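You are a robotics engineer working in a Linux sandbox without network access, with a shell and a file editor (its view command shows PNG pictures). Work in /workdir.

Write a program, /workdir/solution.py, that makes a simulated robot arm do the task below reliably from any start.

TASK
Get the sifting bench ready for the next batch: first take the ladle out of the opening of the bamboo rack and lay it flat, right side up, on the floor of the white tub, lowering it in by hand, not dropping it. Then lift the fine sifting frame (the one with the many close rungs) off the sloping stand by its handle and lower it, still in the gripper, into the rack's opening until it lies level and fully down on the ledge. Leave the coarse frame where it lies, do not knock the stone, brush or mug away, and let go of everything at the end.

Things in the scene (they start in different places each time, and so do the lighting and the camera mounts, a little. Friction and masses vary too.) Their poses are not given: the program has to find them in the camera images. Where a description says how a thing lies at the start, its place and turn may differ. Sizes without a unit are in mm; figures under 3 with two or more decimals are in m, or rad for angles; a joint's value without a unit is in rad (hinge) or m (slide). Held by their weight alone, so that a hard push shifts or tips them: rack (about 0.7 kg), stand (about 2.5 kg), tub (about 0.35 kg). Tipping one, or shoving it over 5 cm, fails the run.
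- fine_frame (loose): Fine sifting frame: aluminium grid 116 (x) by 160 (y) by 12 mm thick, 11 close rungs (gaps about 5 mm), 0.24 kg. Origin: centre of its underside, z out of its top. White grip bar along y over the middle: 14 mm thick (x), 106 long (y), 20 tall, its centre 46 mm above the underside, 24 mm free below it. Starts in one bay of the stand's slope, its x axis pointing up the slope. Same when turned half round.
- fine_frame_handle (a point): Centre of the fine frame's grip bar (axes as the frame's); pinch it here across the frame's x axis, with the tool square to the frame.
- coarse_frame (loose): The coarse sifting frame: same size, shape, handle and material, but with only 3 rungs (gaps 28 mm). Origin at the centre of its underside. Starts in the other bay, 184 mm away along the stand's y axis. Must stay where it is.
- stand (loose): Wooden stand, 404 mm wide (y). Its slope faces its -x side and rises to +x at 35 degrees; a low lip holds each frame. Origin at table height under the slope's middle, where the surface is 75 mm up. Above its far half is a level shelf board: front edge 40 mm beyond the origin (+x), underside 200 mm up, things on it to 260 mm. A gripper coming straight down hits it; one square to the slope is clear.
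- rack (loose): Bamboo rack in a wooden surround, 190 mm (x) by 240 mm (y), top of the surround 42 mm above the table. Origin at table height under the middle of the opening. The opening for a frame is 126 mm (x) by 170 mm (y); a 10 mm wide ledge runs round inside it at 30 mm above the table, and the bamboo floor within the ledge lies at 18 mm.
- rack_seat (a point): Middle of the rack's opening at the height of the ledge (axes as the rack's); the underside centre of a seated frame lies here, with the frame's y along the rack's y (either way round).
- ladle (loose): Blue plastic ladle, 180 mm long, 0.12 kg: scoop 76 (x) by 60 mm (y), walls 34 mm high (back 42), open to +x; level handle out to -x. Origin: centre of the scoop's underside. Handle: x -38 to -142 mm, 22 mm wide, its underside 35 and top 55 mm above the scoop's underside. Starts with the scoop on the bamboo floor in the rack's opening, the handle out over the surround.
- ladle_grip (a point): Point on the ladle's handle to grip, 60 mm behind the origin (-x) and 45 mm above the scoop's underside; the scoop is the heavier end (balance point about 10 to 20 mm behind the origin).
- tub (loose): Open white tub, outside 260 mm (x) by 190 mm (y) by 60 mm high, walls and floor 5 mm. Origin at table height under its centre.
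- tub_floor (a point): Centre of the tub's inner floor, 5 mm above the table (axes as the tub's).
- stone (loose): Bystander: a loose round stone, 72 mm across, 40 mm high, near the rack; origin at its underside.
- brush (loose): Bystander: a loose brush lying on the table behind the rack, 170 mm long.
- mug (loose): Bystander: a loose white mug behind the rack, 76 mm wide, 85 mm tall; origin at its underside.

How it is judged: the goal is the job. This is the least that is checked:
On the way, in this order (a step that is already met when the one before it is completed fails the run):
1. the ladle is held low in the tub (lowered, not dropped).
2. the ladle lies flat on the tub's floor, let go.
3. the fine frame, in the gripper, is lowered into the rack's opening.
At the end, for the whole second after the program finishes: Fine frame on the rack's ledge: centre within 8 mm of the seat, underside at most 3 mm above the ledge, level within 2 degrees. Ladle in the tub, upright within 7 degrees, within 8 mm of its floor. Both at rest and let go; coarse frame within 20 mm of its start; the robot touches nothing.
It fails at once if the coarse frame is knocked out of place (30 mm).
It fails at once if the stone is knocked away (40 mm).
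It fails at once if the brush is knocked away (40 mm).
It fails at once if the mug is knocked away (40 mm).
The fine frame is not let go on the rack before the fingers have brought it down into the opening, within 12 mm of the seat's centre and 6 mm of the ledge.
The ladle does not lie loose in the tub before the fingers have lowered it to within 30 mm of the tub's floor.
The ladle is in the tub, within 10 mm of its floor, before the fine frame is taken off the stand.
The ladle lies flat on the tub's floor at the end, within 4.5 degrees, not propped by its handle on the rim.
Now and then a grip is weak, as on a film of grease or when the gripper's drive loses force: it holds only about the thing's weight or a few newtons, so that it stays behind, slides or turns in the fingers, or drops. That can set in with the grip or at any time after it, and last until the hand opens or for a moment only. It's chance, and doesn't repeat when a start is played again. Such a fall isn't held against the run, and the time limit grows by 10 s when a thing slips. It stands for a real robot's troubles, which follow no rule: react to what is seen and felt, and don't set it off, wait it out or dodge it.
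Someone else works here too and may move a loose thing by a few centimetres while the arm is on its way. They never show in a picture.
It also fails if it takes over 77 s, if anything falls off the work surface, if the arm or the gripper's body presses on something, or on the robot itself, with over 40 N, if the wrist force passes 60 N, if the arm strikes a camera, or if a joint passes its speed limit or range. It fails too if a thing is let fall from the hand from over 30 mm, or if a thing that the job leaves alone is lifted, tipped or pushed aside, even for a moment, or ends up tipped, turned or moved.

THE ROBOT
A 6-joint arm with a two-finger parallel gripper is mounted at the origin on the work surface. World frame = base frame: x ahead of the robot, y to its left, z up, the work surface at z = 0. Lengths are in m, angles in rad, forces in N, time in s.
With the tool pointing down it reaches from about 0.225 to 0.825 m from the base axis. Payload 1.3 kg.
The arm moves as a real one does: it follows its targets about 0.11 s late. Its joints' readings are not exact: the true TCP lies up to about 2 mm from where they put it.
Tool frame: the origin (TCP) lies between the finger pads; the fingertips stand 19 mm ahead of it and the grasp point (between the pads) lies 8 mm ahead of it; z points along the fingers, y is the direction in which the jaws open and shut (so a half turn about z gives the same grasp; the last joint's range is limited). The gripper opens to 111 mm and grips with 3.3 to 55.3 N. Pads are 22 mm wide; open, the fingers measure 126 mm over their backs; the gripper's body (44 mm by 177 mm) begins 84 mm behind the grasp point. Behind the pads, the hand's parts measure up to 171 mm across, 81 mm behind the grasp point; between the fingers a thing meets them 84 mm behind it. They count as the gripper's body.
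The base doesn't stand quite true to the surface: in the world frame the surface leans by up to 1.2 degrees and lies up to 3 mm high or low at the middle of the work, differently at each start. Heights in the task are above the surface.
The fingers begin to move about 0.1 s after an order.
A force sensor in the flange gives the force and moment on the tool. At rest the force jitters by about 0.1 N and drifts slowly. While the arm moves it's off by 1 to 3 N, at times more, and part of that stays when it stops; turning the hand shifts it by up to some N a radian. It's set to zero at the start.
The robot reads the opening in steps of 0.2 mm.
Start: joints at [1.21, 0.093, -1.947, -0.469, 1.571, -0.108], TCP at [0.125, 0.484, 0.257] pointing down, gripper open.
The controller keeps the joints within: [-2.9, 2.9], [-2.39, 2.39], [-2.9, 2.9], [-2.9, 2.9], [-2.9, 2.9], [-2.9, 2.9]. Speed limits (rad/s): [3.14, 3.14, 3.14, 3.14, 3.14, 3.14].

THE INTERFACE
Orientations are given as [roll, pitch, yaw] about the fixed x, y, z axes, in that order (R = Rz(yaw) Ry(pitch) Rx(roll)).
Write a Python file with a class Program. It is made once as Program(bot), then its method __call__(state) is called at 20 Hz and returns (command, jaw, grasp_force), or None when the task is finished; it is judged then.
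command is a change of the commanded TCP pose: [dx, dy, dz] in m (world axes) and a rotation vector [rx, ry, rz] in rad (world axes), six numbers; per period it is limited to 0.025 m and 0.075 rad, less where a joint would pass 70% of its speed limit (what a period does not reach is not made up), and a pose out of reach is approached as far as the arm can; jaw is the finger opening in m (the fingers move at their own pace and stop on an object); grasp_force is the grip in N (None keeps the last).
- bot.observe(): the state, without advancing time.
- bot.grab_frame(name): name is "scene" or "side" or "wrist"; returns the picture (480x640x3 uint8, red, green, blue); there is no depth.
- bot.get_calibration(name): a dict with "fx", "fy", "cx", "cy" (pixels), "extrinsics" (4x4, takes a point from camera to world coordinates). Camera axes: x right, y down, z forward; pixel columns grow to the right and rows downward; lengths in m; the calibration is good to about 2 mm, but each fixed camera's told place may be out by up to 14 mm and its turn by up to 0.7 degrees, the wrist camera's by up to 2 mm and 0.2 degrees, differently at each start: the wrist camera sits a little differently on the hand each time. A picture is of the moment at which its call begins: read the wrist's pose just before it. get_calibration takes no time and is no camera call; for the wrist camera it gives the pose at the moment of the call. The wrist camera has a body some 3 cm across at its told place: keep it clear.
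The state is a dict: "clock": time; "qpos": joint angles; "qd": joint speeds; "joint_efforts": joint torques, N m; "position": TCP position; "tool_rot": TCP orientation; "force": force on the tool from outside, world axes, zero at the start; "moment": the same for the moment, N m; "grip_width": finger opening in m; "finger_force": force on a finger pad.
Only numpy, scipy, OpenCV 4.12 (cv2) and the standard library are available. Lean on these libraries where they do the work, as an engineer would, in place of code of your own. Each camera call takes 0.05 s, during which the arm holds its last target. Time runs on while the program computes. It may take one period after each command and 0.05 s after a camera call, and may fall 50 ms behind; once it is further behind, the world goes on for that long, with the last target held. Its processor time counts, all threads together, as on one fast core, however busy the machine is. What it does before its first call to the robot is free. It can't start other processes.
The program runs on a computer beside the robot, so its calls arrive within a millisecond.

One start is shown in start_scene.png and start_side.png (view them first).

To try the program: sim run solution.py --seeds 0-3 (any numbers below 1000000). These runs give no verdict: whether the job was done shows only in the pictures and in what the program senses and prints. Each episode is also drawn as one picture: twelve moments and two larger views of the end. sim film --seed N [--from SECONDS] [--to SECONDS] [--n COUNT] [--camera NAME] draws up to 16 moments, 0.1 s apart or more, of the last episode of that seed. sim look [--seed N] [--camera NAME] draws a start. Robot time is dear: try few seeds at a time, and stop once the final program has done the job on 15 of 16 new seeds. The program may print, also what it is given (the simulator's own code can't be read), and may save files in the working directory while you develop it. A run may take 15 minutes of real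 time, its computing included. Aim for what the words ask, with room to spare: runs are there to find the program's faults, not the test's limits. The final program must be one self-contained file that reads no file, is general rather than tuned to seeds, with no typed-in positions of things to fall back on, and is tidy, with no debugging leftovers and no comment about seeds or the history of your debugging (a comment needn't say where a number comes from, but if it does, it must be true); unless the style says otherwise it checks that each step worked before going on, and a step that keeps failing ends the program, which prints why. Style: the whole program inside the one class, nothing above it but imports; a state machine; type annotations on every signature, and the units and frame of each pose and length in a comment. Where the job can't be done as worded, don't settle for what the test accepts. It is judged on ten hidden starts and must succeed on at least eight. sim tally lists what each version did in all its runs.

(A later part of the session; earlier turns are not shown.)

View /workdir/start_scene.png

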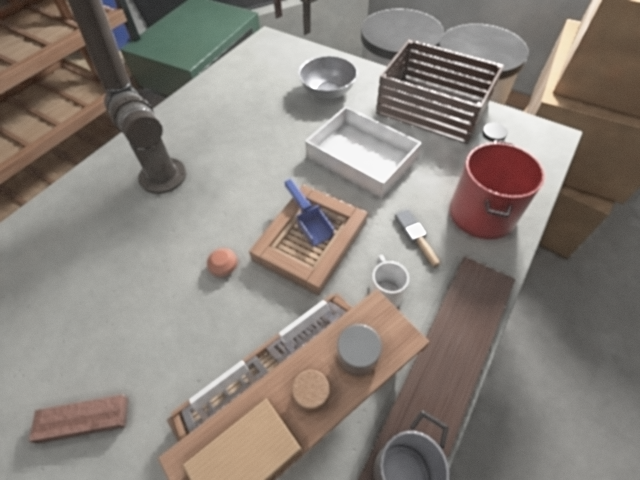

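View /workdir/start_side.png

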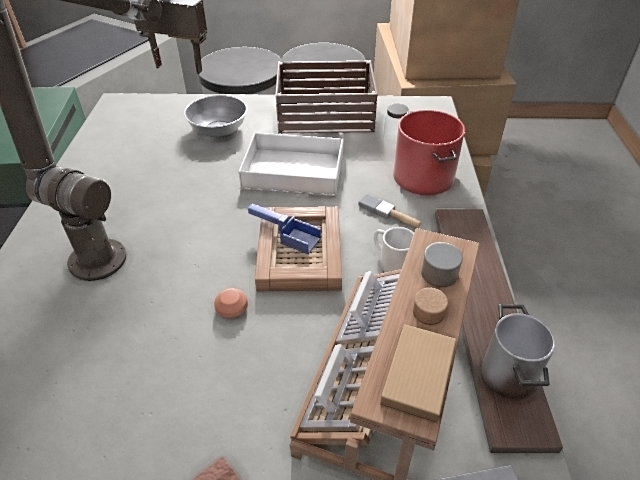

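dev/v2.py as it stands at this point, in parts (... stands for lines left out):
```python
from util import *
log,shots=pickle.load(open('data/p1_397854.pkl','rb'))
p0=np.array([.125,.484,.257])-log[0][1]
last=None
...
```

```bash
cd /workdir; cat > solution.py <<'E'
import itertools
from typing import Any, Generator, Optional, Sequence

import cv2
import numpy as np
from scipy.spatial.transform import Rotation


class Program:
    """Moves the ladle from the rack into the tub, then the fine frame from the stand onto the rack's ledge.

    A state machine: each state is a generator that yields one arm command per period and returns the
    name of the next state. Things are found by fitting box models to the edges in the pictures: roughly
    with the fixed cameras, exactly with the wrist camera, and anew before every grasp and every set-down.

    Lengths are in m, angles in rad, forces in N and times in s unless a comment says otherwise.
    A pose is a 4x4 matrix from a thing's own frame to the world frame, unless another frame is named.
    """

    Steps = Generator[np.ndarray, None, Any]

    PERIOD = 0.05
    MAX_VISITS = 8  # of any one state
    GRIP, GENTLE_GRIP = 45.0, 5.0  # N; the gentle one lets a handle pivot between the pads
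    WIDE, NARROW, EMPTY = 0.111, 0.052, 0.008  # m, finger openings: to look, to grasp, nothing held
    FAST, CARRY, SLOW, CREEP = 0.42, 0.30, 0.12, 0.035  # m/s, peak speeds
    TOUCH, BUMP = 4.5, 22.0  # N against the motion: an expected contact, a collision
    GRASP_POINT = np.array([0.0, 0.0, 0.008])  # m, tool frame
    STANDOFF = 0.055  # m along the tool's z axis, from the last look to the grasp
    REACH = (0.22, 0.83)  # m from the base axis
    SLOPE = np.radians(35.0)  # of the stand
    TUB_FLOOR, TUB_RIM, LEDGE, RACK_TOP = 0.005, 0.060, 0.030, 0.042  # m above the thing's origin
    LADLE_MIDDLE = np.array([-0.052, 0.0, 0.0])  # m, ladle frame: halfway along its length
    LADLE_NOSE = np.array([0.038, 0.0, 0.0])  # m, ladle frame: the scoop's front edge
    LADLE_SWING = 0.112  # m, the furthest that the scoop can hang below the grasp point
    # How far a fit may stray from its first guess, along (m) and about (rad) the thing's own x, y, z axes.
    RESTING = (0.03, 0.03, 0.005, 0.015, 0.015, 0.3)
    SLID = (0.03, 0.03, 0.0005, 0.002, 0.002, 0.3)
    FREE = (0.03, 0.03, 0.03, 0.2, 0.2, 0.3)
    FOUND = 0.3  # the least score of a fit that is believed

    class Shape:
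        """A thing modelled as a union of boxes, with sample points on its sharp edges (m, its own frame)."""

        def __init__(self, boxes: list, step: float, colour: str, on: np.ndarray, off: Sequence = (),
                     bright_top: bool = False) -> None:
            """boxes: (pose, low corner, high corner); on, off: points that have and lack the colour."""
            self.colour = colour
            self.spots = np.vstack([on, np.reshape(off, (-1, 3))])
            self.spot_signs = np.append(np.ones(len(on)), -np.ones(len(off)))
            self.axes = np.array([pose[:3, :3] for pose, _, _ in boxes])
            self.centres = np.array([pose[:3, :3] @ (low + high) / 2 + pose[:3, 3] for pose, low, high in boxes])
            self.halves = np.array([(high - low) / 2 for _, low, high in boxes])
            signs = np.array(list(itertools.product((-1, 1), repeat=3)))
            self.corners = self.centres[:, None] + np.einsum("bij,bkj->bki", self.axes, signs * self.halves[:, None])
            rows = []
            for axes, centre, half in zip(self.axes, self.centres, self.halves):
                for i, a, b in itertools.product(range(3), (-1, 1), (-1, 1)):
                    j, k = (i + 1) % 3, (i + 2) % 3
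                    count = int(round(2 * half[i] / step))
                    first, second = a * axes[:, j], b * axes[:, k]
                    for along in (np.arange(count) + 0.5 - count / 2) * 2 * half[i] / max(count, 1):
                        point = centre + along * axes[:, i] + half[j] * first + half[k] * second
                        rows.append((point, axes[:, i], first, second))
            points, tangents, first, second = np.array(rows).transpose(1, 0, 2)
            sharp = np.ones(len(points), bool)
            for side in (first + second, first - second, second - first):
                local = np.einsum("bji,bnj->bni", self.axes, points + 3e-4 * side - self.centres[:, None])
                sharp &= ~(np.abs(local) < self.halves[:, None]).all(2).any(0)
            self.points, self.tangents, self.outward = points[sharp], tangents[sharp], (first + second)[sharp]
            # The direction across each edge in which the picture gets brighter; zero where that isn't known.
            self.brighter = -self.outward * (1, 1, 0) * (self.outward[:, 2:] > 0.5) * bright_top

        def visible(self, eye: np.ndarray) -> np.ndarray:
            """Indices of the edge points that no box hides from eye (m, own frame)."""
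            rays = (self.points + 3e-4 * self.outward - eye).astype(np.float32)
            enter, leave = -np.inf, np.inf
            for i in range(3):
                axis = self.axes[:, :, i].astype(np.float32)
                offset = ((self.centres - eye) * axis).sum(1, keepdims=True).astype(np.float32)
                inverse = 1 / (axis @ rays.T + np.float32(1e-9))
                middle, spread = offset * inverse, self.halves[:, i, None].astype(np.float32) * np.abs(inverse)
                enter, leave = np.maximum(enter, middle - spread), np.minimum(leave, middle + spread)
            return np.flatnonzero(~((enter < leave) & (enter < 1)).any(0))

    class View:
        """A picture with the pose of its camera (m, world frame) and the image features drawn from it."""

        def __init__(self, image: np.ndarray, calibration: dict, tool: np.ndarray) -> None:
            self.focal = np.array([calibration["fx"], calibration["fy"]])  # pixels
            self.centre = np.array([calibration["cx"], calibration["cy"]])  # pixels
            pose = np.array(calibration["extrinsics"], float)
            self.axes, self.eye = pose[:3, :3], pose[:3, 3]
            self.tool = tool  # the tool's pose when the picture was taken
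            self.rgb = cv2.GaussianBlur(image.astype(np.float32), (0, 0), 0.7)
            self.clear = np.ones(image.shape[:2], np.uint8)  # 0 where something stands in the way
            self.cache: dict = {}

        def project(self, points: np.ndarray) -> np.ndarray:
            """Pixels (column, row) of world points."""
            local = (points - self.eye) @ self.axes
            return local[..., :2] / np.maximum(local[..., 2:], 0.01) * self.focal + self.centre

        def unproject(self, pixel: np.ndarray, height: float) -> np.ndarray:
            """The world point at this height that is seen at the pixel."""
            ray = self.axes @ np.append((pixel - self.centre) / self.focal, 1.0)
            return self.eye + ray * (height - self.eye[2]) / ray[2]

        def hide(self, corners: np.ndarray) -> None:
            """Ignore the part of the picture covered by these boxes (n x 8 x 3 world points)."""
            for box in self.project(corners).round().astype(np.int32):
                hull = cv2.convexHull(box)
                cv2.fillConvexPoly(self.clear, hull, 0)
                cv2.polylines(self.clear, [hull], True, 0, 7)
            self.cache = {key: value for key, value in self.cache.items() if key[0] != "edges"}

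        def sees(self, points: np.ndarray) -> np.ndarray:
            """Which of the world points lie in the picture and are not hidden."""
            return self.sample(self.clear, self.project(points)[None], cv2.INTER_NEAREST)[0] > 0

        @staticmethod
        def sample(image: np.ndarray, pixels: np.ndarray, method: int = cv2.INTER_LINEAR) -> np.ndarray:
            """Image values at an n x m x 2 array of pixels; zero outside the picture."""
            return cv2.remap(image, pixels.astype(np.float32), None, method)

        def colour(self, name: str) -> np.ndarray:
            """How much each pixel looks "blue", like "wood" or "white", from 0 to 1."""
            if ("colour", name) not in self.cache:
                red, green, blue = cv2.split(self.rgb)
                total = red + green + blue + 30
                if name == "blue":
                    value = ((blue - np.maximum(red, green)) / total - 0.03) / 0.14
                elif name == "wood":
                    value = np.minimum((red - blue) / total - 0.04, 2 * (green - blue) / total) / 0.06
                else:
                    value = (np.minimum(np.minimum(red, green), blue) / np.median(green[::8, ::8]) - 0.9) / 0.5
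                self.cache["colour", name] = np.clip(value, 0, 1)
            return self.cache["colour", name]

        def gradients(self, blue: bool) -> list:
            """Column and row gradients (grey levels per pixel) of lightness and chroma, or of blue things only."""
            if ("gradients", blue) not in self.cache:
                mix = [[-0.5, -0.5, 1], [0, 0, 1]] if blue else [[0.3, 0.4, 0.3], [1.2, 0, -1.2], [-0.6, 1.2, -0.6]]
                features = cv2.transform(self.rgb, np.array(mix))
                gradients = [cv2.Sobel(features, cv2.CV_32F, 1 - k, k, scale=0.125) for k in (0, 1)]
                if blue:
                    near_blue = cv2.merge(2 * [cv2.dilate(self.colour("blue"), np.ones((7, 7), np.uint8))])
                    gradients = [gradient * near_blue for gradient in gradients]
                self.cache["gradients", blue] = gradients
            return self.cache["gradients", blue]

        def edge_maps(self, blue: bool) -> np.ndarray:
            """Half-size maps of the nearness of an edge, one for each of 12 directions of its normal."""
            if ("edges", blue) not in self.cache:
                gx, gy = self.gradients(blue)
                xx, xy, yy = (cv2.resize(a * b, None, fx=0.5, fy=0.5, interpolation=cv2.INTER_AREA).sum(2)
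                              for a, b in ((gx, gx), (gx, gy), (gy, gy)))
                energy = np.hypot(xx - yy, 2 * xy) + 1e-6
                hidden = self.clear[::2, ::2] == 0
                strength = energy / (energy + 25) * ~hidden
                maps = []
                for angle in np.arange(12) * np.pi / 6:
                    agreement = ((xx - yy) * float(np.cos(angle)) + 2 * xy * float(np.sin(angle))) / energy
                    match = strength * np.maximum(agreement - 0.6, 0) / 0.4
                    near = cv2.GaussianBlur(cv2.dilate(match, np.ones((3, 3), np.uint8)), (0, 0), 1.4)
                    near = np.sqrt(near) - 0.6 * np.sqrt(np.abs(cv2.blur(near, (25, 25))))
                    near[hidden] = 0.12
                    near[[0, -1]] = near[:, [0, -1]] = 0.08
                    maps.append(near)
                self.cache["edges", blue] = np.array(maps)
            return self.cache["edges", blue]

    class Item:
        """A thing to be carried, and what is known about it."""

        def __init__(self, name: str, shape: "Program.Shape", grasp: np.ndarray, width: float) -> None:
            self.name, self.shape = name, shape
            self.grasp = grasp  # the tool's pose for a grasp, in the thing's frame
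            self.width = width  # m, of its handle
            self.pose = np.eye(4)  # where it was last seen lying, or is expected to lie
            self.fallen = False  # whether it may lie any way up
            self.held = np.eye(4)  # its pose in the tool frame while it is held

    def __init__(self, bot: Any) -> None:
        cv2.setNumThreads(1)
        self.build_models()
        self.bot = bot
        self.state: dict = bot.observe()
        self.target = self.tool()  # the commanded tool pose
        self.jaw, self.grip = self.WIDE, self.GRIP
        self.tub, self.rack, self.stand = np.eye(4), np.eye(4), np.eye(4)  # poses, set when they are seen
        self.trouble = ""  # why the last retry was needed
        self.steps = self.run()

    def __call__(self, state: dict) -> Optional[tuple]:
        self.state = state
        command = next(self.steps, None)
        return None if command is None else (command, self.jaw, self.grip)

    # ------------------------------------------------------------------ state machine

    def run(self) -> Steps:
        """Run the states until the job is done or one of them keeps failing."""
        states = {state.__name__: state for state in (
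            self.survey, self.find_ladle, self.pick_ladle, self.carry_ladle, self.lower_ladle, self.check_ladle,
            self.find_rack, self.choose_frame, self.find_frame, self.pick_frame, self.carry_frame, self.seat_frame,
            self.check_frame)}
        visits = dict.fromkeys(states, 0)
        name = "survey"
        while name != "done":
            visits[name] += 1
            if visits[name] > self.MAX_VISITS:
                print(f"Giving up: {name} has been tried {self.MAX_VISITS} times; {self.trouble}.")
                return
            name = yield from states[name]()
        print(f"Done after {self.state['clock']:.1f} s.")

    def retry(self, name: str, trouble: str) -> str:
        """Report a step that did not work; returns the name of the state that deals with it."""
        self.trouble = trouble
        print(f"{self.state['clock']:.1f} s: {trouble}; going on with {name}.")
        return name

    def survey(self) -> Steps:
        """Find the tub, the stand and the ladle roughly, with the fixed cameras."""
        yield np.zeros(6)
        views = [self.look("scene"), self.look("side")]
        tub_score, self.tub = self.best([self.scan(self.tub_shape, view, np.pi / 2) for view in views])
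        stand_score, self.stand = self.best([self.scan(self.stand_shape, view, np.pi / 3) for view in views])
        spot = self.blue_spot(views)
        if min(tub_score, stand_score) < self.FOUND or spot is None:
            return self.retry("survey", "the fixed cameras don't show the tub, the stand and the ladle")
        self.ladle.pose = self.pose(spot, yaw=self.heading(spot))
        self.rack = self.pose(spot * (1, 1, 0), yaw=self.heading(spot))
        return "find_ladle"

    def find_ladle(self) -> Steps:
        """Look down at the ladle and work out how it lies."""
        ladle = self.ladle
        place = ladle.pose[:3, 3] * (1, 1, 0) + (0, 0, 0.04)
        view = yield from self.inspect(self.pose(place, np.pi, 0, self.heading(place)), 0.19)
        spot = self.blue_spot([view])
        if spot is None:
            spot = self.blue_spot([self.look("scene"), self.look("side")])
        if spot is None:
            return self.retry("find_ladle", "the ladle is not to be seen")
        if np.linalg.norm(spot - place) > 0.07:
            ladle.pose = self.pose(spot)
            return self.retry("find_ladle", "the ladle is not where it was expected")
        tilts = [(0.0, 0.0)]
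        if ladle.fallen:
            tilts += [(0, -0.35), (0, 0.35), (0, 0.7), (-0.4, 0), (0.4, 0), (-np.pi / 2, 0), (np.pi / 2, 0), (np.pi, 0.1)]
        turns = [self.pose((0, 0, 0), roll, pitch, yaw)[:3, :3]
                 for roll, pitch in tilts for yaw in np.radians(np.arange(0, 360, 8))]
        candidates = self.search(ladle.shape, view, turns, self.grid(spot, 0.05, 0.006), (-0.03, 0, 0.025))
        slack = self.FREE if ladle.fallen else self.RESTING
        score, pose = self.best_fit(ladle.shape, view, candidates, slack, 4 * len(tilts))
        if score < self.FOUND:
            ladle.fallen = True
            return self.retry("find_ladle", "the ladle's shape can't be made out")
        ladle.pose = pose
        if pose[2, 2] < 0.6:
            return self.retry("find_ladle", "the ladle has tipped over and can't be grasped upright")
        return "pick_ladle"

    def pick_ladle(self) -> Steps:
        """Grasp the ladle by its handle and lift it clear of the tub's rim."""
        trouble = yield from self.grasp(self.ladle)
        if not trouble:
            rise = self.tub[2, 3] + self.TUB_RIM + self.LADLE_SWING + 0.015 - self.target[2, 3]
            trouble = yield from self.lift(self.ladle, np.array([0, 0, max(rise, 0.03)]))
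        return self.retry("find_ladle", trouble) if trouble else "carry_ladle"

    def ladle_goal(self) -> np.ndarray:
        """The ladle's pose when it lies along the middle of the tub's floor."""
        goals = [self.tub @ self.pose((0, 0, self.TUB_FLOOR), yaw=yaw) @ self.pose(-self.LADLE_MIDDLE)
                 for yaw in (0, np.pi)]
        return goals[self.easiest([goal @ np.linalg.inv(self.ladle.held) for goal in goals])]

    def ladle_landing(self) -> tuple:
        """The tool's pose when the ladle meets the tub's floor, and the ladle's nose-down pitch (rad) then.

        The hand leans to make up for a ladle that has turned in the fingers, but only so far.
        """
        held = self.ladle.held
        pitch = np.arctan2(held[2, 0], -held[2, 2])
        left = max(pitch - 0.5, 0.0)
        return self.pitched(self.ladle_goal(), left) @ np.linalg.inv(held), left

    def pitched(self, ladle: np.ndarray, pitch: float) -> np.ndarray:
        """The ladle's pose after it is tipped forward about the scoop's front edge."""
        return ladle @ self.pose(self.LADLE_NOSE, pitch=pitch) @ self.pose(-self.LADLE_NOSE)

    def carry_ladle(self) -> Steps:
        """Bring the ladle over the tub, and look at both."""
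        above, _ = self.ladle_landing()
        above[2, 3] = self.tub[2, 3] + self.TUB_RIM + self.LADLE_SWING + 0.015
        yield from self.rise_to(above[2, 3])
        yield from self.move(above, self.CARRY, holding=self.ladle)
        view = yield from self.look_at_load(self.ladle)
        if view is None:
            return self.retry("find_ladle", self.lose(self.ladle))
        score, tub = self.locate(self.tub_shape, view, self.tub, 0.08, 0.35, self.RESTING)
        if score < self.FOUND:
            return self.retry("carry_ladle", "the tub can't be made out")
        self.tub = tub
        if np.linalg.norm(self.difference(view.tool, self.ladle_landing()[0])[:2]) > 0.025:
            return self.retry("carry_ladle", "the ladle is not over the middle of the tub")
        return "lower_ladle"

    def lower_ladle(self) -> Steps:
        """Lower the ladle until it rests on the tub's floor, and let go."""
        ladle, goal = self.ladle, self.ladle_goal()
        landing, pitch = self.ladle_landing()
        outcome = yield from self.move(self.raised(landing, 0.075), self.SLOW, holding=ladle)
        if outcome == "arrived":
            view = yield from self.look_at_load(ladle)
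            if view is None:
                return self.retry("find_ladle", self.lose(ladle))
            score, tub = self.locate(self.tub_shape, view, self.tub, 0.06, 0.3, self.SLID)
            if score > self.FOUND and np.linalg.norm(self.difference(self.tub, tub)[:2]) > 0.012:
                return self.retry("carry_ladle", "the tub has been moved")
            landing, pitch = self.ladle_landing()
            outcome = yield from self.move(self.raised(landing, 0.012), self.SLOW, self.TOUCH, ladle, watch=True)
        if outcome == "arrived":
            outcome = yield from self.move(self.raised(landing, -0.008), self.CREEP, self.TOUCH, ladle)
        if outcome == "lost":
            return self.retry("find_ladle", self.lose(ladle))
        if outcome == "slipped":
            return self.retry("lower_ladle", "the ladle has shifted in the fingers")
        if self.tool()[2, 3] - landing[2, 3] > 0.012:
            return self.retry("carry_ladle", "the ladle met something above the tub's floor")
        if pitch > 0.05:
            self.grip = self.GENTLE_GRIP
            pivot = self.apply(np.linalg.inv(ladle.held), self.GRASP_POINT)  # m, ladle frame
            arc = [self.apply(self.pitched(goal, angle), pivot) for angle in np.linspace(pitch, 0, int(pitch / 0.03) + 1)]
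            for step in np.diff(arc, axis=0):
                yield self.command(self.advance(self.target, np.append(step, np.zeros(3))))
            yield from self.wait(0.2)
        yield from self.release()
        ladle.pose = goal
        return "check_ladle"

    def check_ladle(self) -> Steps:
        """See that the ladle lies flat on the tub's floor."""
        ladle = self.ladle
        view = yield from self.inspect(self.grasp_pose(ladle), 0.13)
        score, ladle.pose = self.locate(ladle.shape, view, ladle.pose, 0.05, 0.4, (0.03, 0.03, 0.01, 0.03, 0.2, 0.3))
        view.hide(self.apply(ladle.pose, ladle.shape.corners))
        tub_score, tub = self.locate(self.tub_shape, view, self.tub, 0.06, 0.3, self.RESTING)
        if tub_score > self.FOUND:
            self.tub = tub
        in_tub = np.linalg.inv(self.tub) @ ladle.pose
        inside = (np.abs(self.apply(in_tub, ladle.shape.corners)[..., :2]) < (0.126, 0.093)).all()
        if score < self.FOUND or not inside or in_tub[2, 2] < np.cos(0.1) or in_tub[2, 3] > self.TUB_FLOOR + 0.015:
            ladle.fallen = True
            return self.retry("find_ladle", "the ladle does not lie flat on the tub's floor")
        return "find_rack"

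    def find_rack(self) -> Steps:
        """Look down at the empty rack."""
        place = self.rack[:3, 3] + (0, 0, self.RACK_TOP)
        view = yield from self.inspect(self.pose(place, np.pi, 0, self.heading(place) + np.pi / 4), 0.22)
        score, rack = self.locate(self.rack_shape, view, self.rack, 0.10, np.pi / 2, self.RESTING)
        if score < self.FOUND:
            return self.retry("find_rack", "the rack can't be made out")
        _, self.rack = self.refine(self.rack_shape, view, rack, self.RESTING)
        return "choose_frame"

    def choose_frame(self) -> Steps:
        """Look square at the stand's slope and tell the fine frame from the coarse one."""
        side = np.sign(self.stand[:3, 1] @ (self.rack[:3, 3] - self.stand[:3, 3]))
        # The camera goes on the rack's side of the hand, so that it is away from the shelf at the rack.
        square = self.stand @ self.slope @ self.pose((0, 0, 0.046), np.pi, 0, side * np.pi / 2)
        view = yield from self.inspect(square, 0.19, 0.01)
        score, stand = self.locate(self.stand_shape, view, self.stand, 0.06, 0.15, self.RESTING)
        if score < self.FOUND:
            return self.retry("choose_frame", "the stand can't be made out")
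        self.stand = stand
        bays = [stand @ bay for bay in self.bays]
        fineness = [self.fineness(view, bay) for bay in bays]
        if min(fineness) > 0.6 * max(fineness):
            return self.retry("choose_frame", "the two frames can't be told apart")
        self.frame.pose = bays[int(np.argmax(fineness))]
        return "pick_frame"

    def find_frame(self) -> Steps:
        """Look for the fine frame where it was left or has fallen."""
        frame = self.frame
        view = yield from self.inspect(self.grasp_pose(frame), 0.20 if frame.fallen else 0.13)
        if frame.fallen:
            tilts = [(0, 0)] + [(size * np.cos(way), size * np.sin(way))
                                for size in (0.3, 0.6) for way in np.arange(8) * np.pi / 4]
            flat = self.pose(frame.pose[:3, 3], yaw=np.arctan2(frame.pose[1, 0], frame.pose[0, 0]))
            turns = [(flat @ self.pose((0, 0, 0), roll, pitch, yaw))[:3, :3]
                     for roll, pitch in tilts for yaw in np.radians(np.arange(-90, 90, 7.5))]
            candidates = self.search(frame.shape, view, turns, self.grid(flat[:3, 3], 0.09, 0.006))
            score, pose = self.best_fit(frame.shape, view, candidates, self.FREE, 24)
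            score, pose = self.locate(frame.shape, view, pose, 0.025, 0.05, self.FREE)
        else:
            score, pose = self.locate(frame.shape, view, frame.pose, 0.05, 0.3, self.FREE)
        if score < self.FOUND + 0.1 or self.fineness(view, pose) < 0.4:
            frame.fallen = True
            return self.retry("find_frame", "the fine frame is not to be seen with its handle up")
        frame.pose = pose
        return "pick_frame"

    def pick_frame(self) -> Steps:
        """Grasp the fine frame by its handle and draw it away square to how it lay."""
        trouble = yield from self.grasp(self.frame)
        if not trouble:
            trouble = yield from self.lift(self.frame, -0.09 * self.target[:3, 2])
        return self.retry("find_frame", trouble) if trouble else "carry_frame"

    def seated_tool(self) -> np.ndarray:
        """The tool's pose when the held frame lies on the rack's ledge."""
        poses = [self.rack @ self.pose((0, 0, self.LEDGE), yaw=yaw) @ np.linalg.inv(self.frame.held)
                 for yaw in (0, np.pi)]
        return poses[self.easiest(poses)]

    def carry_frame(self) -> Steps:
        """Level the frame in front of the stand, bring it over the rack, and look at both."""
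        frame, above = self.frame, self.raised(self.seated_tool(), 0.085)
        if np.linalg.norm(self.difference(self.target, above)[:2]) > 0.08:
            level = self.pose(self.target[:3, 3], np.pi, 0, self.attitude(self.target)[2])
            level[2, 3] = max(level[2, 3], self.stand[2, 3] + 0.19)
            yield from self.move(self.off_shelf(level), self.CARRY, holding=frame)
        else:
            yield from self.rise_to(above[2, 3])
        yield from self.move(above, self.CARRY, holding=frame)
        view = yield from self.look_at_load(frame)
        if view is None:
            return self.retry("find_frame", self.lose(frame))
        score, rack = self.locate(self.rack_shape, view, self.rack, 0.07, 0.35, self.SLID)
        if score < self.FOUND:
            return self.retry("carry_frame", "the rack can't be made out")
        self.rack = rack
        if np.linalg.norm(self.difference(view.tool, self.seated_tool())[:2]) > 0.015:
            return self.retry("carry_frame", "the frame is not over the rack's opening")
        return "seat_frame"

    def seat_frame(self) -> Steps:
        """Line the frame up just above the opening, lower it onto the ledge, and let go."""
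        frame = self.frame
        for _ in range(4):
            hover = self.raised(self.seated_tool(), self.RACK_TOP - self.LEDGE + 0.012)
            outcome = yield from self.move(hover, self.SLOW, 2 * self.TOUCH, frame)
            view = yield from self.look_at_load(frame)
            if view is None:
                return self.retry("find_frame", self.lose(frame))
            score, rack = self.locate(self.rack_shape, view, self.rack, 0.06, 0.3, self.SLID)
            if outcome != "arrived" or score < self.FOUND:
                return self.retry("carry_frame", "the rack's opening is not clear to see or to reach")
            self.rack = rack
            error = self.difference(view.tool, self.seated_tool())
            if np.linalg.norm(error[:2]) < 0.003 and np.linalg.norm(error[3:]) < 0.025:
                break
        yield from self.move(self.raised(self.seated_tool(), 0.016), self.SLOW, self.TOUCH, frame)
        yield from self.move(self.raised(self.seated_tool(), -0.007), self.CREEP, self.TOUCH + 2, frame)
        view = yield from self.look_at_load(frame, free=False)
        if view is None:
            return self.retry("find_frame", self.lose(frame))
        score, rack = self.locate(self.rack_shape, view, self.rack, 0.06, 0.3, self.SLID)
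        if score > self.FOUND:
            self.rack = rack
        frame.pose = view.tool @ frame.held
        if not self.seated():
            return self.retry("carry_frame", "the frame did not go down onto the ledge")
        yield from self.release()
        return "check_frame"

    def seated(self) -> bool:
        """Whether the frame, as last seen, lies in the opening and down on the ledge."""
        in_rack = np.linalg.inv(self.rack) @ self.frame.pose
        return bool(np.abs(in_rack[:2, 3]).max() < 0.0065 and in_rack[2, 3] < self.LEDGE + 0.005
                    and in_rack[2, 2] > np.cos(0.055))

    def check_frame(self) -> Steps:
        """Draw the hand back and see that the frame has stayed on the ledge."""
        frame = self.frame
        view = yield from self.inspect(self.grasp_pose(frame), 0.09, 0.0)
        score, frame.pose = self.locate(frame.shape, view, frame.pose, 0.05, 0.2, self.FREE)
        view.hide(self.apply(frame.pose, frame.shape.corners))
        rack_score, rack = self.locate(self.rack_shape, view, self.rack, 0.05, 0.2, self.RESTING)
        if rack_score > self.FOUND:
            self.rack = rack
        frame.fallen = score < self.FOUND
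        if frame.fallen or not self.seated():
            return self.retry("find_frame", "the frame does not lie on the ledge")
        return "done"

    # ------------------------------------------------------------------ grasping and holding

    def grasp_pose(self, item: Item) -> np.ndarray:
        """The tool's pose for grasping the item; a thing that lies nearly level is grasped from straight above."""
        poses = [item.pose @ item.grasp @ self.pose(yaw=yaw) for yaw in (0, np.pi)]
        if item is self.ladle and abs(self.twist(poses[0])) < 2.5:
            return poses[0]
        return poses[self.easiest(poses)]

    def grasp(self, item: Item) -> Steps:
        """Approach the handle, looking again on the way, and close on it. Returns what went wrong, if anything."""
        self.jaw, self.grip = self.NARROW, self.GRIP
        slack = self.FREE if item.fallen or item is self.frame else self.RESTING
        back = self.pose((0, 0, -self.STANDOFF))
        for _ in range(3):
            yield from self.move(self.grasp_pose(item) @ back, self.CARRY)
            yield from self.settle()
            view = self.look()
            score, pose = self.locate(item.shape, view, item.pose, 0.05, 0.3, slack)
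            if score < self.FOUND:
                return f"the {item.name} can't be made out from close by"
            item.pose = pose
            error = self.difference(view.tool, self.grasp_pose(item) @ back)
            if np.linalg.norm(error[:3]) < 0.010 and np.linalg.norm(error[3:]) < 0.12:
                break
        else:
            return f"the {item.name} doesn't stay where it was seen"
        outcome = yield from self.move(self.grasp_pose(item), self.SLOW, self.TOUCH + 2)
        yield from self.settle(free=False, least=0.15)
        view = self.look()
        score, pose = self.refine(item.shape, view, item.pose, slack)
        if outcome != "arrived" or score < self.FOUND or np.linalg.norm(self.difference(item.pose, pose)[:2]) > 0.008:
            yield from self.move(self.target @ back, self.SLOW)
            return f"the fingers did not get round the {item.name}'s handle"
        item.pose = pose
        self.jaw = 0.0
        yield from self.wait_for_fingers()
        if abs(self.state["grip_width"] - item.width) > 0.005:
            yield from self.release()
            return f"the fingers did not close on the {item.name}'s handle"
        view = self.look()
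        grasps = [item.grasp @ self.pose(yaw=yaw) for yaw in (0, np.pi)]
        item.held = np.linalg.inv(grasps[int(np.argmax([(pose @ g)[:3, 0] @ view.tool[:3, 0] for g in grasps]))])
        self.measure_hold(item, view)
        return ""

    def lift(self, item: Item, shift: np.ndarray) -> Steps:
        """Lift by shift (m, world frame), watching the item; if it slips, put it back. Returns what went wrong."""
        start, first = self.target, item.held
        for share, speed in ((0.2, self.SLOW / 2), (1.0, self.CARRY / 2)):
            goal = self.advance(start, np.append(share * shift, np.zeros(3)))
            outcome = yield from self.move(goal, speed, holding=item, watch=True)
            if outcome == "lost":
                return self.lose(item, start)
            if outcome != "arrived":
                if (yield from self.look_at_load(item, free=False)) is None:
                    return self.lose(item, start)
                if self.has_shifted(first, item.held) and np.linalg.norm(self.difference(first, item.held)[3:]) < 0.6:
                    outcome = yield from self.move(start, self.SLOW, self.TOUCH + 2, item)
                    if outcome == "lost":
                        return self.lose(item, start)
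                    yield from self.release()
                    item.fallen = item is self.ladle
                    return f"the {item.name} slipped in the fingers and was put back"
                yield from self.move(goal, speed, holding=item)
        return ""

    def release(self) -> Steps:
        """Open the fingers and draw them off the handle."""
        self.jaw = self.NARROW
        yield from self.wait_for_fingers()
        self.grip = self.GRIP
        yield from self.move(self.target @ self.pose((0, 0, -0.045)), self.CARRY)

    def lose(self, item: Item, picked_at: Optional[np.ndarray] = None) -> str:
        """Note where an item that has left the fingers is to be looked for. Returns the trouble."""
        tool = self.tool()
        stayed = picked_at is not None and np.linalg.norm(self.difference(picked_at, tool)[:3]) < 0.045
        if not stayed:
            last = tool @ item.held
            item.pose = self.pose((last[0, 3], last[1, 3], 0.025), yaw=np.arctan2(last[1, 0], last[0, 0]))
        item.fallen = item is self.ladle or not stayed
        return f"the {item.name} has slipped out of the fingers"

    def hold_slack(self, item: Item) -> tuple:
        """Fit slack for a held item: it can slide and turn in the plane of the pads only."""
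        if item is self.ladle:
            return 0.02, 0.002, 0.02, 0.015, 0.3, 0.02
        return 0.002, 0.02, 0.02, 0.3, 0.03, 0.03

    def has_shifted(self, before: np.ndarray, after: np.ndarray) -> bool:
        """Whether two poses of a held item (tool frame) differ by more than the fit's scatter."""
        change = self.difference(before, after)
        return bool(np.linalg.norm(change[:3]) > 0.005 or np.linalg.norm(change[3:]) > 0.1)

    def still_in_place(self, item: Item) -> bool:
        """A quick look at whether the item sits in the fingers as it did."""
        view = self.look()
        score, pose = self.refine(item.shape, view, view.tool @ item.held, self.hold_slack(item), (7, 4, 2))
        return score > 0.7 * self.FOUND and not self.has_shifted(item.held, np.linalg.inv(view.tool) @ pose)

    def measure_hold(self, item: Item, view: View) -> None:
        """Find how the item sits in the fingers, however far it has slid or turned."""
        expected, slack = view.tool @ item.held, self.hold_slack(item)
        score, pose = self.refine(item.shape, view, expected, slack)
        if score < self.FOUND + 0.1 or self.has_shifted(expected, pose):
            pivot = self.apply(np.linalg.inv(item.held), self.GRASP_POINT)  # m, the item's frame
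            limit = 1.9 if item is self.ladle else 0.6
            turns = [(view.tool @ self.pose(pitch=angle) @ item.held)[:3, :3] for angle in np.arange(-limit, limit, 0.08)]
            places = self.grid(self.apply(view.tool, self.GRASP_POINT), 0.03, 0.003, view.tool[:3, [0, 2]])
            candidates = self.search(item.shape, view, turns, places, pivot)
            score, pose = self.best([(score, pose), self.best_fit(item.shape, view, candidates, slack, 5)])
        if score > 0.8 * self.FOUND:
            item.held = np.linalg.inv(view.tool) @ pose

    def look_at_load(self, item: Item, free: bool = True) -> Steps:
        """Stop and measure the hold. Returns the view with the item masked, or None if the hand is empty."""
        if self.state["grip_width"] > self.EMPTY:
            yield from self.settle(free)
        if self.state["grip_width"] <= self.EMPTY:
            return None
        view = self.look()
        self.measure_hold(item, view)
        view.hide(self.apply(view.tool @ item.held, item.shape.corners))
        return view

    # ------------------------------------------------------------------ motion

    def tool(self) -> np.ndarray:
        """The tool's measured pose."""
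        return self.pose(self.state["position"], *self.state["tool_rot"])

    def command(self, target: np.ndarray) -> np.ndarray:
        """The command that takes the commanded pose to target."""
        change, self.target = self.difference(self.target, target), target
        return change

    def wait(self, seconds: float) -> Steps:
        for _ in range(round(seconds / self.PERIOD)):
            yield np.zeros(6)

    def wait_for_fingers(self) -> Steps:
        """Wait until the fingers have reached their opening or have stopped on something."""
        yield from self.wait(0.2)
        for _ in range(30):
            width = self.state["grip_width"]
            yield from self.wait(0.1)
            if abs(self.state["grip_width"] - width) < 0.0005:
                return

    def settle(self, free: bool = True, least: float = 0.3) -> Steps:
        """Wait for the arm to come to rest; if it touches nothing, take its pose as the commanded one."""
        yield from self.wait(least)
        for _ in range(6):
            if np.abs(self.state["qd"][:3]).max() < 0.025:
                break
            yield np.zeros(6)
        if free:
            self.target = self.tool()

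    def move(self, goal: np.ndarray, speed: float, limit: float = BUMP, holding: Optional[Item] = None,
             watch: bool = False) -> Steps:
        """Move the tool smoothly and in a straight line to goal.

        Returns "arrived", "contact" (over limit N against the motion), "lost" (the held item is gone)
        or "slipped" (watch is set and the held item has shifted).
        """
        start, first, last = self.target, self.attitude(self.target), self.attitude(goal)
        shift = goal[:3, 3] - start[:3, 3]
        distance = float(np.linalg.norm(shift))
        duration = max(1.6 * distance / speed, 1.6 * np.linalg.norm(last - first) / 1.25, np.sqrt(distance / 0.25), 0.15)
        count = int(np.ceil(duration / self.PERIOD))
        baseline = np.array(self.state["force"])
        lag = 3 if limit < self.BUMP else 0  # periods for which contact is still felt for after the last command
        for k in range(1, count + lag + 1):
            if holding and self.state["grip_width"] <= self.EMPTY:
                return "lost"
            if watch and k % 4 == 0 and not self.still_in_place(holding):
                return "slipped"
            if (baseline - self.state["force"]) @ shift > limit * distance:
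                overrun = (self.target[:3, 3] - self.state["position"]) @ shift / distance
                yield self.command(self.advance(self.target, np.append(
                    -np.clip(overrun, 0, 0.024) * shift / distance, np.zeros(3))))
                return "contact"
            share = (1 - np.cos(np.pi * min(k / count, 1))) / 2
            tilt_x, tilt_y, yaw = first + share * (last - first)
            upright = self.pose(start[:3, 3] + share * shift, np.pi, 0, yaw)
            yield self.command(self.advance(upright, np.array([0, 0, 0, tilt_x, tilt_y, 0])))
        return "arrived"

    def rise_to(self, height: float) -> Steps:
        """Go straight up if the tool is well below this height (m, world frame)."""
        if self.target[2, 3] < height - 0.02:
            yield from self.move(self.raised(self.target, height - self.target[2, 3]), self.CARRY)

    def inspect(self, at: np.ndarray, distance: float, ahead: float = 0.025) -> Steps:
        """Take a wrist picture from distance (m) behind the tool pose at, which lies ahead (m) along the tool's x."""
        goal = self.off_shelf(at @ self.pose((-ahead, 0, -distance)))
        self.jaw = self.WIDE
        if np.linalg.norm(self.difference(self.target, goal)[:2]) > 0.15:
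            yield from self.rise_to(min(goal[2, 3], 0.17))
        yield from self.move(goal, self.FAST)
        yield from self.settle()
        return self.look()

    def off_shelf(self, tool: np.ndarray) -> np.ndarray:
        """The tool pose, drawn back from the stand if need be so that the hand clears the shelf."""
        x, y, _ = self.apply(np.linalg.inv(self.stand), tool[:3, 3])  # m, stand frame
        excess = max(x + 0.09, 0.0) if abs(y) < 0.27 else 0.0
        return self.advance(tool, np.append(-excess * self.stand[:3, 0], np.zeros(3)))

    def attitude(self, tool: np.ndarray) -> np.ndarray:
        """A tool pose's tilt from pointing down (x, y of a rotation vector) and its yaw within the wrist's range."""
        axis = np.cross((0, 0, 1), -tool[:3, 2])
        size = np.linalg.norm(axis)
        tilt = axis * np.arctan2(size, -tool[2, 2]) / max(size, 1e-12)
        x, y, _ = cv2.Rodrigues(-tilt)[0] @ tool[:3, 0]
        heading = self.heading(tool[:3, 3])
        return np.append(tilt[:2], heading + (np.arctan2(y, x) - heading + np.pi) % (2 * np.pi) - np.pi)

    def twist(self, tool: np.ndarray) -> float:
        """The yaw of a tool pose from pointing away from the base; roughly the last joint's angle."""
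        return float(self.attitude(tool)[2] - self.heading(tool[:3, 3]))

    def easiest(self, tools: Sequence) -> int:
        """The index of the tool pose within the wrist's range that needs the least turning."""
        yaw = self.attitude(self.target)[2]
        return int(np.argmin([abs(self.attitude(tool)[2] - yaw) + 10 * (abs(self.twist(tool)) > 2.5) for tool in tools]))

    # ------------------------------------------------------------------ vision

    def look(self, camera: str = "wrist") -> View:
        """Take a picture; in the wrist camera's, the hand and the fingers are masked."""
        self.state = self.bot.observe()
        calibration = self.bot.get_calibration(camera)
        view = self.View(self.bot.grab_frame(camera), calibration, self.tool())
        if camera == "wrist":
            view.clear[372:] = 0  # the rows that show the gripper's body
            half = self.state["grip_width"] / 2
            fingers = [list(itertools.product((-0.012, 0.012), (side * half, side * (half + 0.009)), (-0.07, 0.02)))
                       for side in (-1, 1)]  # m, tool frame
            view.hide(self.apply(view.tool, fingers))
        return view

    def blue_spot(self, views: Sequence) -> Optional[np.ndarray]:
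        """The middle (m, world frame) of the largest blue patch within reach, in the first view that shows one."""
        for view in views:
            mask = cv2.morphologyEx((view.colour("blue") > 0.4).astype(np.uint8), cv2.MORPH_CLOSE, np.ones((7, 7)))
            _, _, stats, centroids = cv2.connectedComponentsWithStats(mask)
            for k in 1 + np.argsort(-stats[1:, cv2.CC_STAT_AREA]):
                spot = view.unproject(centroids[k], 0.04)
                area = stats[k, cv2.CC_STAT_AREA] * np.sum((spot - view.eye) ** 2) / view.focal.prod()  # m^2
                if area > 0.001 and self.REACH[0] < np.hypot(*spot[:2]) < self.REACH[1] and spot[0] > 0:
                    return spot
        return None

    def fineness(self, view: View, frame: np.ndarray) -> float:
        """The share, 0 to 1, of the stripes across a frame that repeat at the fine frame's rung spacing."""
        along = np.arange(-68, 68) / 1000  # m, the frame's y
        points = np.array([[(x, y, 0.010) for y in along] for x in (-0.038, -0.032, -0.026, 0.026, 0.032, 0.038)])
        points = self.apply(frame, points)
        seen = view.sees(points.reshape(-1, 3)).reshape(*points.shape[:2], 1)
        colours = view.sample(view.rgb, view.project(points))
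        profile = ((colours - (colours * seen).sum((0, 1)) / max(seen.sum(), 1)) * seen).sum(0)
        power = (np.abs(np.fft.rfft(profile, axis=0)) ** 2).sum(1)
        return float(power[11:14].sum() / (power[3:15].sum() + 1e-9))

    def scan(self, shape: Shape, view: View, span: float) -> tuple:
        """(score, pose) of a thing standing anywhere in reach, its x axis within span (rad) of facing outward."""
        colour = cv2.blur(view.colour(shape.colour), (25, 25))
        candidates = [(0.0, np.eye(4))]
        for tile in self.grid(np.zeros(3), 0.85, 0.2):
            if tile[0] > 0 and np.hypot(*tile[:2]) < self.REACH[1] + 0.07:
                heading, places = self.heading(tile), self.grid(tile, 0.1, 0.0099)
                middles = places + self.apply(self.pose(yaw=heading), shape.spots.mean(0))
                places = places[view.sample(colour, view.project(middles)[None])[0] > 0.3]
                if len(places):
                    turns = [self.pose(yaw=heading + yaw)[:3, :3] for yaw in np.arange(-span, span, np.radians(5))]
                    candidates += self.search(shape, view, turns, places)
        score, pose = self.best_fit(shape, view, candidates, self.RESTING, 3)
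        return score, self.pose(pose[:3, 3] * (1, 1, 0), yaw=np.arctan2(pose[1, 0], pose[0, 0]))

    def locate(self, shape: Shape, view: View, guess: np.ndarray, radius: float, span: float, slack: Sequence) -> tuple:
        """(score, pose) of a thing that may have slid by radius (m) and turned by span (rad) in its own x-y plane."""
        step = 0.016 * np.linalg.norm(guess[:3, 3] - view.eye)
        count = int(span / 0.06)
        turns = [(guess @ self.pose(yaw=0.06 * k))[:3, :3] for k in range(-count, count + 1)]
        candidates = self.search(shape, view, turns, self.grid(guess[:3, 3], radius, step, guess[:3, :2]))
        return self.best_fit(shape, view, candidates + [(np.inf, guess)], slack, 5)

    def search(self, shape: Shape, view: View, turns: Sequence, places: np.ndarray,
               anchor: Sequence = (0, 0, 0)) -> list:
        """For each turn (3x3), the best (score, pose) with anchor (m, own frame) at one of the places (m, world)."""
        maps = view.edge_maps(shape.colour == "blue")
        colour = np.where(view.clear, view.colour(shape.colour) - 0.5, 0)[::2, ::2]
        colour[[0, -1]] = colour[:, [0, -1]] = 0
        _, height, width = maps.shape
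        middle = places.mean(0)
        origins = ((places - view.eye) @ view.axes).astype(np.float32)
        found = []
        for turn in turns:
            seen = shape.visible(turn.T @ (view.eye - middle) + anchor)
            seen = seen[np.linspace(0, len(seen) - 1, min(len(seen), 120)).astype(int)]
            points = (shape.points[seen] - anchor) @ turn.T
            along = view.project(middle + points + 1e-3 * shape.tangents[seen] @ turn.T) - view.project(middle + points)
            layer = np.round(np.arctan2(along[:, 0], -along[:, 1]) * 12 / np.pi).astype(np.int32) % 12
            local = (np.vstack([points, (shape.spots - anchor) @ turn.T]) @ view.axes).astype(np.float32)
            scale = 0.5 / np.maximum(origins[:, 2:] + local[:, 2], 0.01)
            column, row = (np.clip((origins[:, k, None] + local[:, k]) * scale * float(view.focal[k])
                                   + float(view.centre[k] / 2 + 0.25), 0, size - 1).astype(np.int32)
                           for k, size in enumerate((width, height)))
            n = len(seen)
            score = maps.ravel()[(layer * height + row[:, :n]) * width + column[:, :n]].sum(1) / max(n, 1)
            score += 0.3 * (colour[row[:, n:], column[:, n:]] * shape.spot_signs).mean(1)
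            pose = np.eye(4)
            pose[:3, :3], pose[:3, 3] = turn, places[score.argmax()] - turn @ anchor
            found.append((float(score.max()), pose))
        return found

    def best_fit(self, shape: Shape, view: View, candidates: list, slack: Sequence, count: int) -> tuple:
        """Refine the best count of the (score, pose) candidates; returns the one whose edges and colours fit best."""
        order = np.argsort([-score for score, _ in candidates])[:count]
        fits = [self.refine(shape, view, candidates[k][1], slack) for k in order]
        merits = []
        for score, pose in fits:
            spots = self.apply(pose, shape.spots)
            colour = view.sample(view.colour(shape.colour), view.project(spots)[None])[0] - 0.5
            merits.append(score + 0.5 * np.mean(colour * shape.spot_signs * view.sees(spots)))
        return fits[int(np.argmax(merits))]

    def refine(self, shape: Shape, view: View, pose: np.ndarray, slack: Sequence,
               reaches: Sequence = (8, 6, 4, 3, 2, 2)) -> tuple:
        """Robust Gauss-Newton fit of the model's edges to the picture; returns (score from 0 to 1, pose)."""
        start = pose
        to_own = np.kron(np.eye(2), pose[:3, :3].T) / np.array(slack)[:, None]
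        prior = to_own.T @ to_own
        score = 0.0
        for reach in reaches:
            seen = shape.visible(pose[:3, :3].T @ (view.eye - pose[:3, 3]))
            seen = np.intersect1d(seen, np.flatnonzero(view.sees(self.apply(pose, shape.points))))
            if len(seen) < 30:
                return 0.0, start
            offset, slope, strength = self.match_edges(shape, seen, view, pose, reach)
            drift, change = self.difference(start, pose), np.zeros(6)
            for _ in range(3):
                weight = 0.25 * strength / (1 + ((offset - slope @ change) / (0.4 * reach)) ** 2)
                change = np.linalg.solve(slope.T * weight @ slope + prior, slope.T @ (weight * offset) - prior @ drift)
            pose = self.advance(pose, change)
            score = float(np.mean(strength * np.exp(-0.5 * ((offset - slope @ change) / 1.2) ** 2)))
        return score, pose

    def match_edges(self, shape: Shape, seen: np.ndarray, view: View, pose: np.ndarray, reach: int) -> tuple:
        """Look up to reach pixels across each seen edge point for an edge in the picture.

        Returns the offsets (pixels), their derivatives by the pose (world axes) and the edge strengths (0 to 1).
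        """
        points = self.apply(pose, shape.points[seen])
        pixels = view.project(points)
        along, brighter = (view.project(points + 1e-3 * direction[seen] @ pose[:3, :3].T) - pixels
                           for direction in (shape.tangents, shape.brighter))
        along /= np.linalg.norm(along, axis=1, keepdims=True) + 1e-9
        normal = along[:, ::-1] * (-1, 1)
        steps = np.arange(-reach - 1, reach + 2)
        gx, gy = (view.sample(gradient, pixels[:, None] + steps[:, None] * normal[:, None])
                  for gradient in view.gradients(shape.colour == "blue"))
        across, lengthwise = (gx * way[:, :1, None] + gy * way[:, 1:, None] for way in (normal, along))
        right_sign = across[:, 1:-1, 0] * (brighter * normal).sum(1, keepdims=True) >= -1e-6
        across, lengthwise = np.linalg.norm(across, axis=2), np.linalg.norm(lengthwise, axis=2)
        before, peak, after = across[:, :-2], across[:, 1:-1], across[:, 2:]
        size = np.maximum(peak - 1.5 * lengthwise[:, 1:-1], 0) * ((peak >= before) & (peak > after) & right_sign)
        strength = size / (size + 4)
        best = np.arange(len(seen)), (strength / (1 + (steps[1:-1] / reach) ** 2)).argmax(1)
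        curvature = np.maximum(2 * peak[best] - before[best] - after[best], 1e-6)
        offset = steps[1:-1][best[1]] + np.clip(0.5 * (after[best] - before[best]) / curvature, -0.5, 0.5)
        depth = (points - view.eye) @ view.axes[:, 2:]
        by_shift = np.column_stack([normal * view.focal, -(normal * (pixels - view.centre)).sum(1)]) @ view.axes.T / depth
        return offset, np.hstack([by_shift, np.cross(points - pose[:3, 3], by_shift)]), strength[best]

    @staticmethod
    def best(fits: Sequence) -> tuple:
        """The (score, pose) with the highest score."""
        return fits[int(np.argmax([score for score, _ in fits]))]

    # ------------------------------------------------------------------ models and geometry

    def build_models(self) -> None:
        """Box models of the things, written in mm in each thing's own frame."""

        def box(x: Sequence, y: Sequence, z: Sequence, pose: np.ndarray = np.eye(4)) -> tuple:
            low, high = np.sort(np.array([x, y, z]) / 1000).T
            return pose, low, high

        def ring(outer: Sequence, inner: Sequence, z: Sequence, pose: np.ndarray = np.eye(4)) -> list:
            return [part for s in (-1, 1) for part in (
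                box((s * inner[0], s * outer[0]), (-outer[1], outer[1]), z, pose),
                box((-inner[0], inner[0]), (s * inner[1], s * outer[1]), z, pose))]

        def bare_frame(pose: np.ndarray) -> list:
            posts = [box((-6, 6), (s * 43, s * 53), (12, 36), pose) for s in (-1, 1)]
            bar, spine = box((-7, 7), (-53, 53), (36, 56), pose), box((-7, 7), (-68, 68), (0, 12), pose)
            return ring((58, 80), (46, 68), (0, 12), pose) + posts + [bar, spine]

        def spots(xs: Sequence, ys: Sequence, z: float) -> np.ndarray:
            return np.array(list(itertools.product(xs, ys, [z]))) / 1000

        def border(x: float, y: float, z: float) -> np.ndarray:
            return np.vstack([spots((-x, x), np.linspace(-0.8, 0.8, 5) * y, z),
                              spots(np.linspace(-0.8, 0.8, 5) * x, (-y, y), z)])

        scoop = [box((-38, 38), (-30, 30), (0, 3)), box((-38, -35), (-30, 30), (3, 42)),
                 box((-35, 38), (-30, -27), (3, 34)), box((-35, 38), (27, 30), (3, 34))]
        handle = [box((-54, -38), (-10.5, 10.5), (26, 54.5)), box((-141.5, -54), (-10, 10), (36, 54))]
        blue = np.vstack([spots((-20, 20), (-15, 15), 3), spots((-130, -100, -70), (0,), 45)])
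        self.ladle = self.Item("ladle", self.Shape(scoop + handle, 0.005, "blue", blue),
                               self.pose((-0.060, 0, 0.043), np.pi) @ self.pose(-self.GRASP_POINT), 0.022)

        rungs = [box((-46, 46), (y - 3, y + 3), (4, 10)) for y in np.arange(-5, 6) * 136 / 12]
        bar = spots((0,), (-40, -20, 0, 20, 40), 56)
        self.frame = self.Item("fine frame", self.Shape(bare_frame(np.eye(4)) + rungs, 0.008, "white", bar),
                               self.pose((0, 0, 0.041), np.pi, 0, np.pi / 2) @ self.pose(-self.GRASP_POINT), 0.014)

        tub = ring((130, 95), (125, 90), (0, 60)) + [box((-125, 125), (-90, 90), (0, 5))]
        self.tub_shape = self.Shape(tub, 0.010, "white", spots((-100, -35, 35, 100), (-65, 0, 65), 30), bright_top=True)

        rack = ring((95, 120), (63, 85), (0, 42)) + ring((63, 85), (53, 75), (0, 30)) + [box((-53, 53), (-75, 75), (0, 18))]
        self.rack_shape = self.Shape(rack, 0.007, "wood", border(87, 112, 42), border(105, 130, 42))

        self.slope = self.pose((0, 0, 0.075), pitch=-self.SLOPE)  # the middle of the slope, stand frame
        self.bays = [self.slope @ self.pose((0, y, 0)) for y in (-0.092, 0.092)]  # the frames' poses, stand frame
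        shelf = box((40, 158), (-206, 206), (200, 210))
        bed, lip = box((-70, 76), (-196, 196), (-10, 0), self.slope), box((-70, -58), (-196, 196), (0, 10), self.slope)
        self.stand_shape = self.Shape([shelf, bed, lip] + bare_frame(self.bays[0]) + bare_frame(self.bays[1]), 0.012,
                                      "wood", spots((55, 145), (-190, -110, -30, 50, 190), 210))

    @staticmethod
    def pose(position: Sequence = (0, 0, 0), roll: float = 0.0, pitch: float = 0.0, yaw: float = 0.0) -> np.ndarray:
        """A pose from a position (m) and angles (rad) about the fixed x, y, z axes."""
        result = np.eye(4)
        result[:3, :3] = Rotation.from_euler("xyz", [roll, pitch, yaw]).as_matrix()
        result[:3, 3] = position
        return result

    @staticmethod
    def apply(pose: np.ndarray, points: Sequence) -> np.ndarray:
        """Points (m) taken from the pose's own frame to its parent frame."""
        return np.asarray(points) @ pose[:3, :3].T + pose[:3, 3]

    @staticmethod
    def difference(start: np.ndarray, end: np.ndarray) -> np.ndarray:
        """Shift (m) and rotation vector (rad) from start to end, in the axes of their parent frame."""
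        turn = Rotation.from_matrix(end[:3, :3] @ start[:3, :3].T).as_rotvec()
        return np.append(end[:3, 3] - start[:3, 3], turn)

    @staticmethod
    def advance(pose: np.ndarray, change: np.ndarray) -> np.ndarray:
        """The pose after a shift (m) and rotation vector (rad) in the axes of its parent frame."""
        result = pose.copy()
        result[:3, :3] = Rotation.from_rotvec(change[3:]).as_matrix() @ pose[:3, :3]
        result[:3, 3] += change[:3]
        return result

    def raised(self, pose: np.ndarray, height: float) -> np.ndarray:
        """The pose moved up by height (m, world frame)."""
        return self.pose((0, 0, height)) @ pose

    @staticmethod
    def heading(point: np.ndarray) -> float:
        """The direction (rad, world frame) from the base axis to a point."""
        return float(np.arctan2(point[1], point[0]))

    @staticmethod
    def grid(centre: np.ndarray, radius: float, step: float, axes: np.ndarray = np.eye(3, 2)) -> np.ndarray:
        """Points (m, world frame) of a square grid round centre, in the plane of the two axes (3x2)."""
        ticks = np.arange(-int(radius / step), int(radius / step) + 1) * step
        return centre + np.stack(np.meshgrid(ticks, ticks), -1).reshape(-1, 2) @ axes.T
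E
cat > dev/wrap.py <<'E'


Base = Program
import pickle, time, os, sys
def _f(T): return f"{(T[:3,3]*1000).round(1)} {Rotation.from_matrix(T[:3,:3]).as_euler('xyz',degrees=True).round(1)}"
np.set_printoptions(suppress=True,linewidth=200)
class Bot:
    def __init__(s,b): s.b=b; s.last=None
    def observe(s): return s.b.observe()
    def get_calibration(s,n): s.c=s.b.get_calibration(n); return s.c
    def grab_frame(s,n): s.im=s.b.grab_frame(n); return s.im
class Program(Base):
    FAULT=None
    def __init__(s,bot):
        s.shots=[]; s.log=[]; s.lines=[]; s.cur=''; s.depth=0; s.vis={}
        for n in 'survey find_ladle pick_ladle carry_ladle lower_ladle check_ladle find_rack choose_frame find_frame pick_frame carry_frame seat_frame check_frame right_ladle'.split():
            if not hasattr(s,n): continue
            def mk(n,f):
                def g():
                    s.cur=n; s.t0=s.state['clock']; s.vis[n]=s.vis.get(n,0)+1; s.say('== '+n); return (yield from f())
                g.__name__=n; return g
            setattr(s,n,mk(n,getattr(s,n)))
        super().__init__(Bot(bot))
        s.names={id(s.ladle.shape):'ladle',id(s.frame.shape):'frame',id(s.tub_shape):'tub',id(s.rack_shape):'rack',id(s.stand_shape):'stand'}
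    def say(s,t): s.lines.append(f"{s.state['clock']:.2f} {t}")
    def retry(s,n,t): s.say('!! '+t); return super().retry(n,t)
    def look(s,camera='wrist'):
        v=super().look(camera); v.fits=[]
        s.shots.append(dict(tag=s.cur,cam=camera,st=s.state,cal=s.bot.c,im=s.bot.im,fits=v.fits)); v.i=len(s.shots)-1
        return v
    def note(s,kind,shape,view,r):
        n=s.names[id(shape)]; view.fits.append((n,r[0],r[1]))
        extra=' in tool '+_f(np.linalg.inv(view.tool)@r[1]) if s.jaw==0 and n in('ladle','frame') else ''
        s.say(f"  #{view.i} {kind} {n} {r[0]:.2f} {_f(r[1])}{extra}")
    def best_fit(s,shape,view,*a):
        s.depth+=1; r=super().best_fit(shape,view,*a); s.depth-=1; s.note('fit',shape,view,r); return r
    def refine(s,shape,view,*a):
        r=super().refine(shape,view,*a)
        if not s.depth: s.note('ref',shape,view,r)
        return r
    def fineness(s,v,f):
        r=super().fineness(v,f); s.say(f'  fineness {r:.2f}'); return r
    def move(s,goal,speed,*a,**k):
        r=yield from super().move(goal,speed,*a,**k)
        s.say(f"  move {r} goal {_f(goal)} at {(s.state['position']*1000).round(1)} F {s.state['force'].round(1)} w {s.state['grip_width']*1000:.1f} ff {s.state['finger_force']:.1f} q {s.state['qpos'].round(2)}")
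        return r
    def fault(s,r): return r
    def __call__(s,st):
        try: r=super().__call__(st)
        except Exception:
            import traceback; s.say(traceback.format_exc()); print(traceback.format_exc()); r=None
        s.log.append((s.cur,st,s.target.copy(),s.jaw))
        if r is not None: r=s.fault(r)
        if r is None or len(s.log)%20==0: open('data/last.txt','w').write('\n'.join(s.lines)+'\n')
        if r is None or (st['clock']>75 and not hasattr(s,'sv')):
            s.sv=1; pickle.dump((s.log,s.shots),open('data/last.pkl','wb'))
        return r
E
cat > dev/go.sh <<'E'
#!/bin/bash
# usage: go.sh [fault file] seeds...
cd /workdir; F=/dev/null; T=r
if [ -f "$1" ]; then F=$1; T=$(basename $1 .py); shift; fi
cat solution.py dev/wrap.py $F > dev/dbg.py
for s in "$@"; do rm -f data/last.*; sim run dev/dbg.py --seeds $s; mv data/last.txt data/$T$s.txt; mv data/last.pkl data/$T$s.pkl 2>/dev/null; done
E
chmod +x dev/go.sh
cat > dev/show.py <<'E'
from util import *
sys.path.insert(0,'/workdir')
from solution import Program
P=Program.__new__(Program);P.build_models()
SH=dict(ladle=P.ladle.shape,frame=P.frame.shape,tub=P.tub_shape,rack=P.rack_shape,stand=P.stand_shape)
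class B:
    def __init__(s,sh): s.sh=sh
    def observe(s): return s.sh['st']
    def get_calibration(s,n): return s.sh['cal']
    def grab_frame(s,n): return s.sh['im']
def view(sh):
    P.bot=B(sh); v=P.look(sh['cam']); v.image=sh['im']; return v
def load(n): return pickle.load(open(f'/workdir/data/{n}.pkl','rb'))
if __name__=='__main__':
    log,shots=load(sys.argv[1]); ims=[]
    for i in map(int,sys.argv[2:]):
        sh=shots[i]; v=view(sh); im=canvas(v)
        for n,(sc,T) in {n:(sc,T) for n,sc,T in sh['fits']}.items(): draw(P,im,v,SH[n],T,(0,255,0) if n in('ladle','frame') else (255,255,0))
        cv2.putText(im,f"{i} {sh['tag']} {sh['st']['clock']:.1f}",(5,470),0,.6,(0,255,255),2); ims.append(im)
    mont(ims,3)
E
python3 - <<'E'
import sys; sys.path.insert(0,'dev')
from show import *
for i in range(10):
    S=pickle.load(open(f'data/start{i}.pkl','rb'))
    vs=[P.View(s[4],s[3],np.eye(4)) for s in S[:2]]
    t=time.process_time()
    print(i,[P.blue_spot([v]) for v in vs],[(round(r[0],2),fmt(r[1])) for r in (P.best([P.scan(sh,v,sp) for v in vs]) for sh,sp in ((P.tub_shape,1.57),(P.stand_shape,1.05)))],round(time.process_time()-t,2))
log,shots=pickle.load(open('data/p1_397854.pkl','rb'))
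for s in shots:
    if s[0]=='stand' and s[1]=='wrist':
        v=view(dict(st=s[2],cal=s[3],im=s[4],cam='wrist')); sc,T=P.locate(P.stand_shape,v,P.pose((.53,-.29,0),yaw=-.4),.06,.15,P.RESTING); print(sc,[P.fineness(v,T@b) for b in P.bays])
E
```

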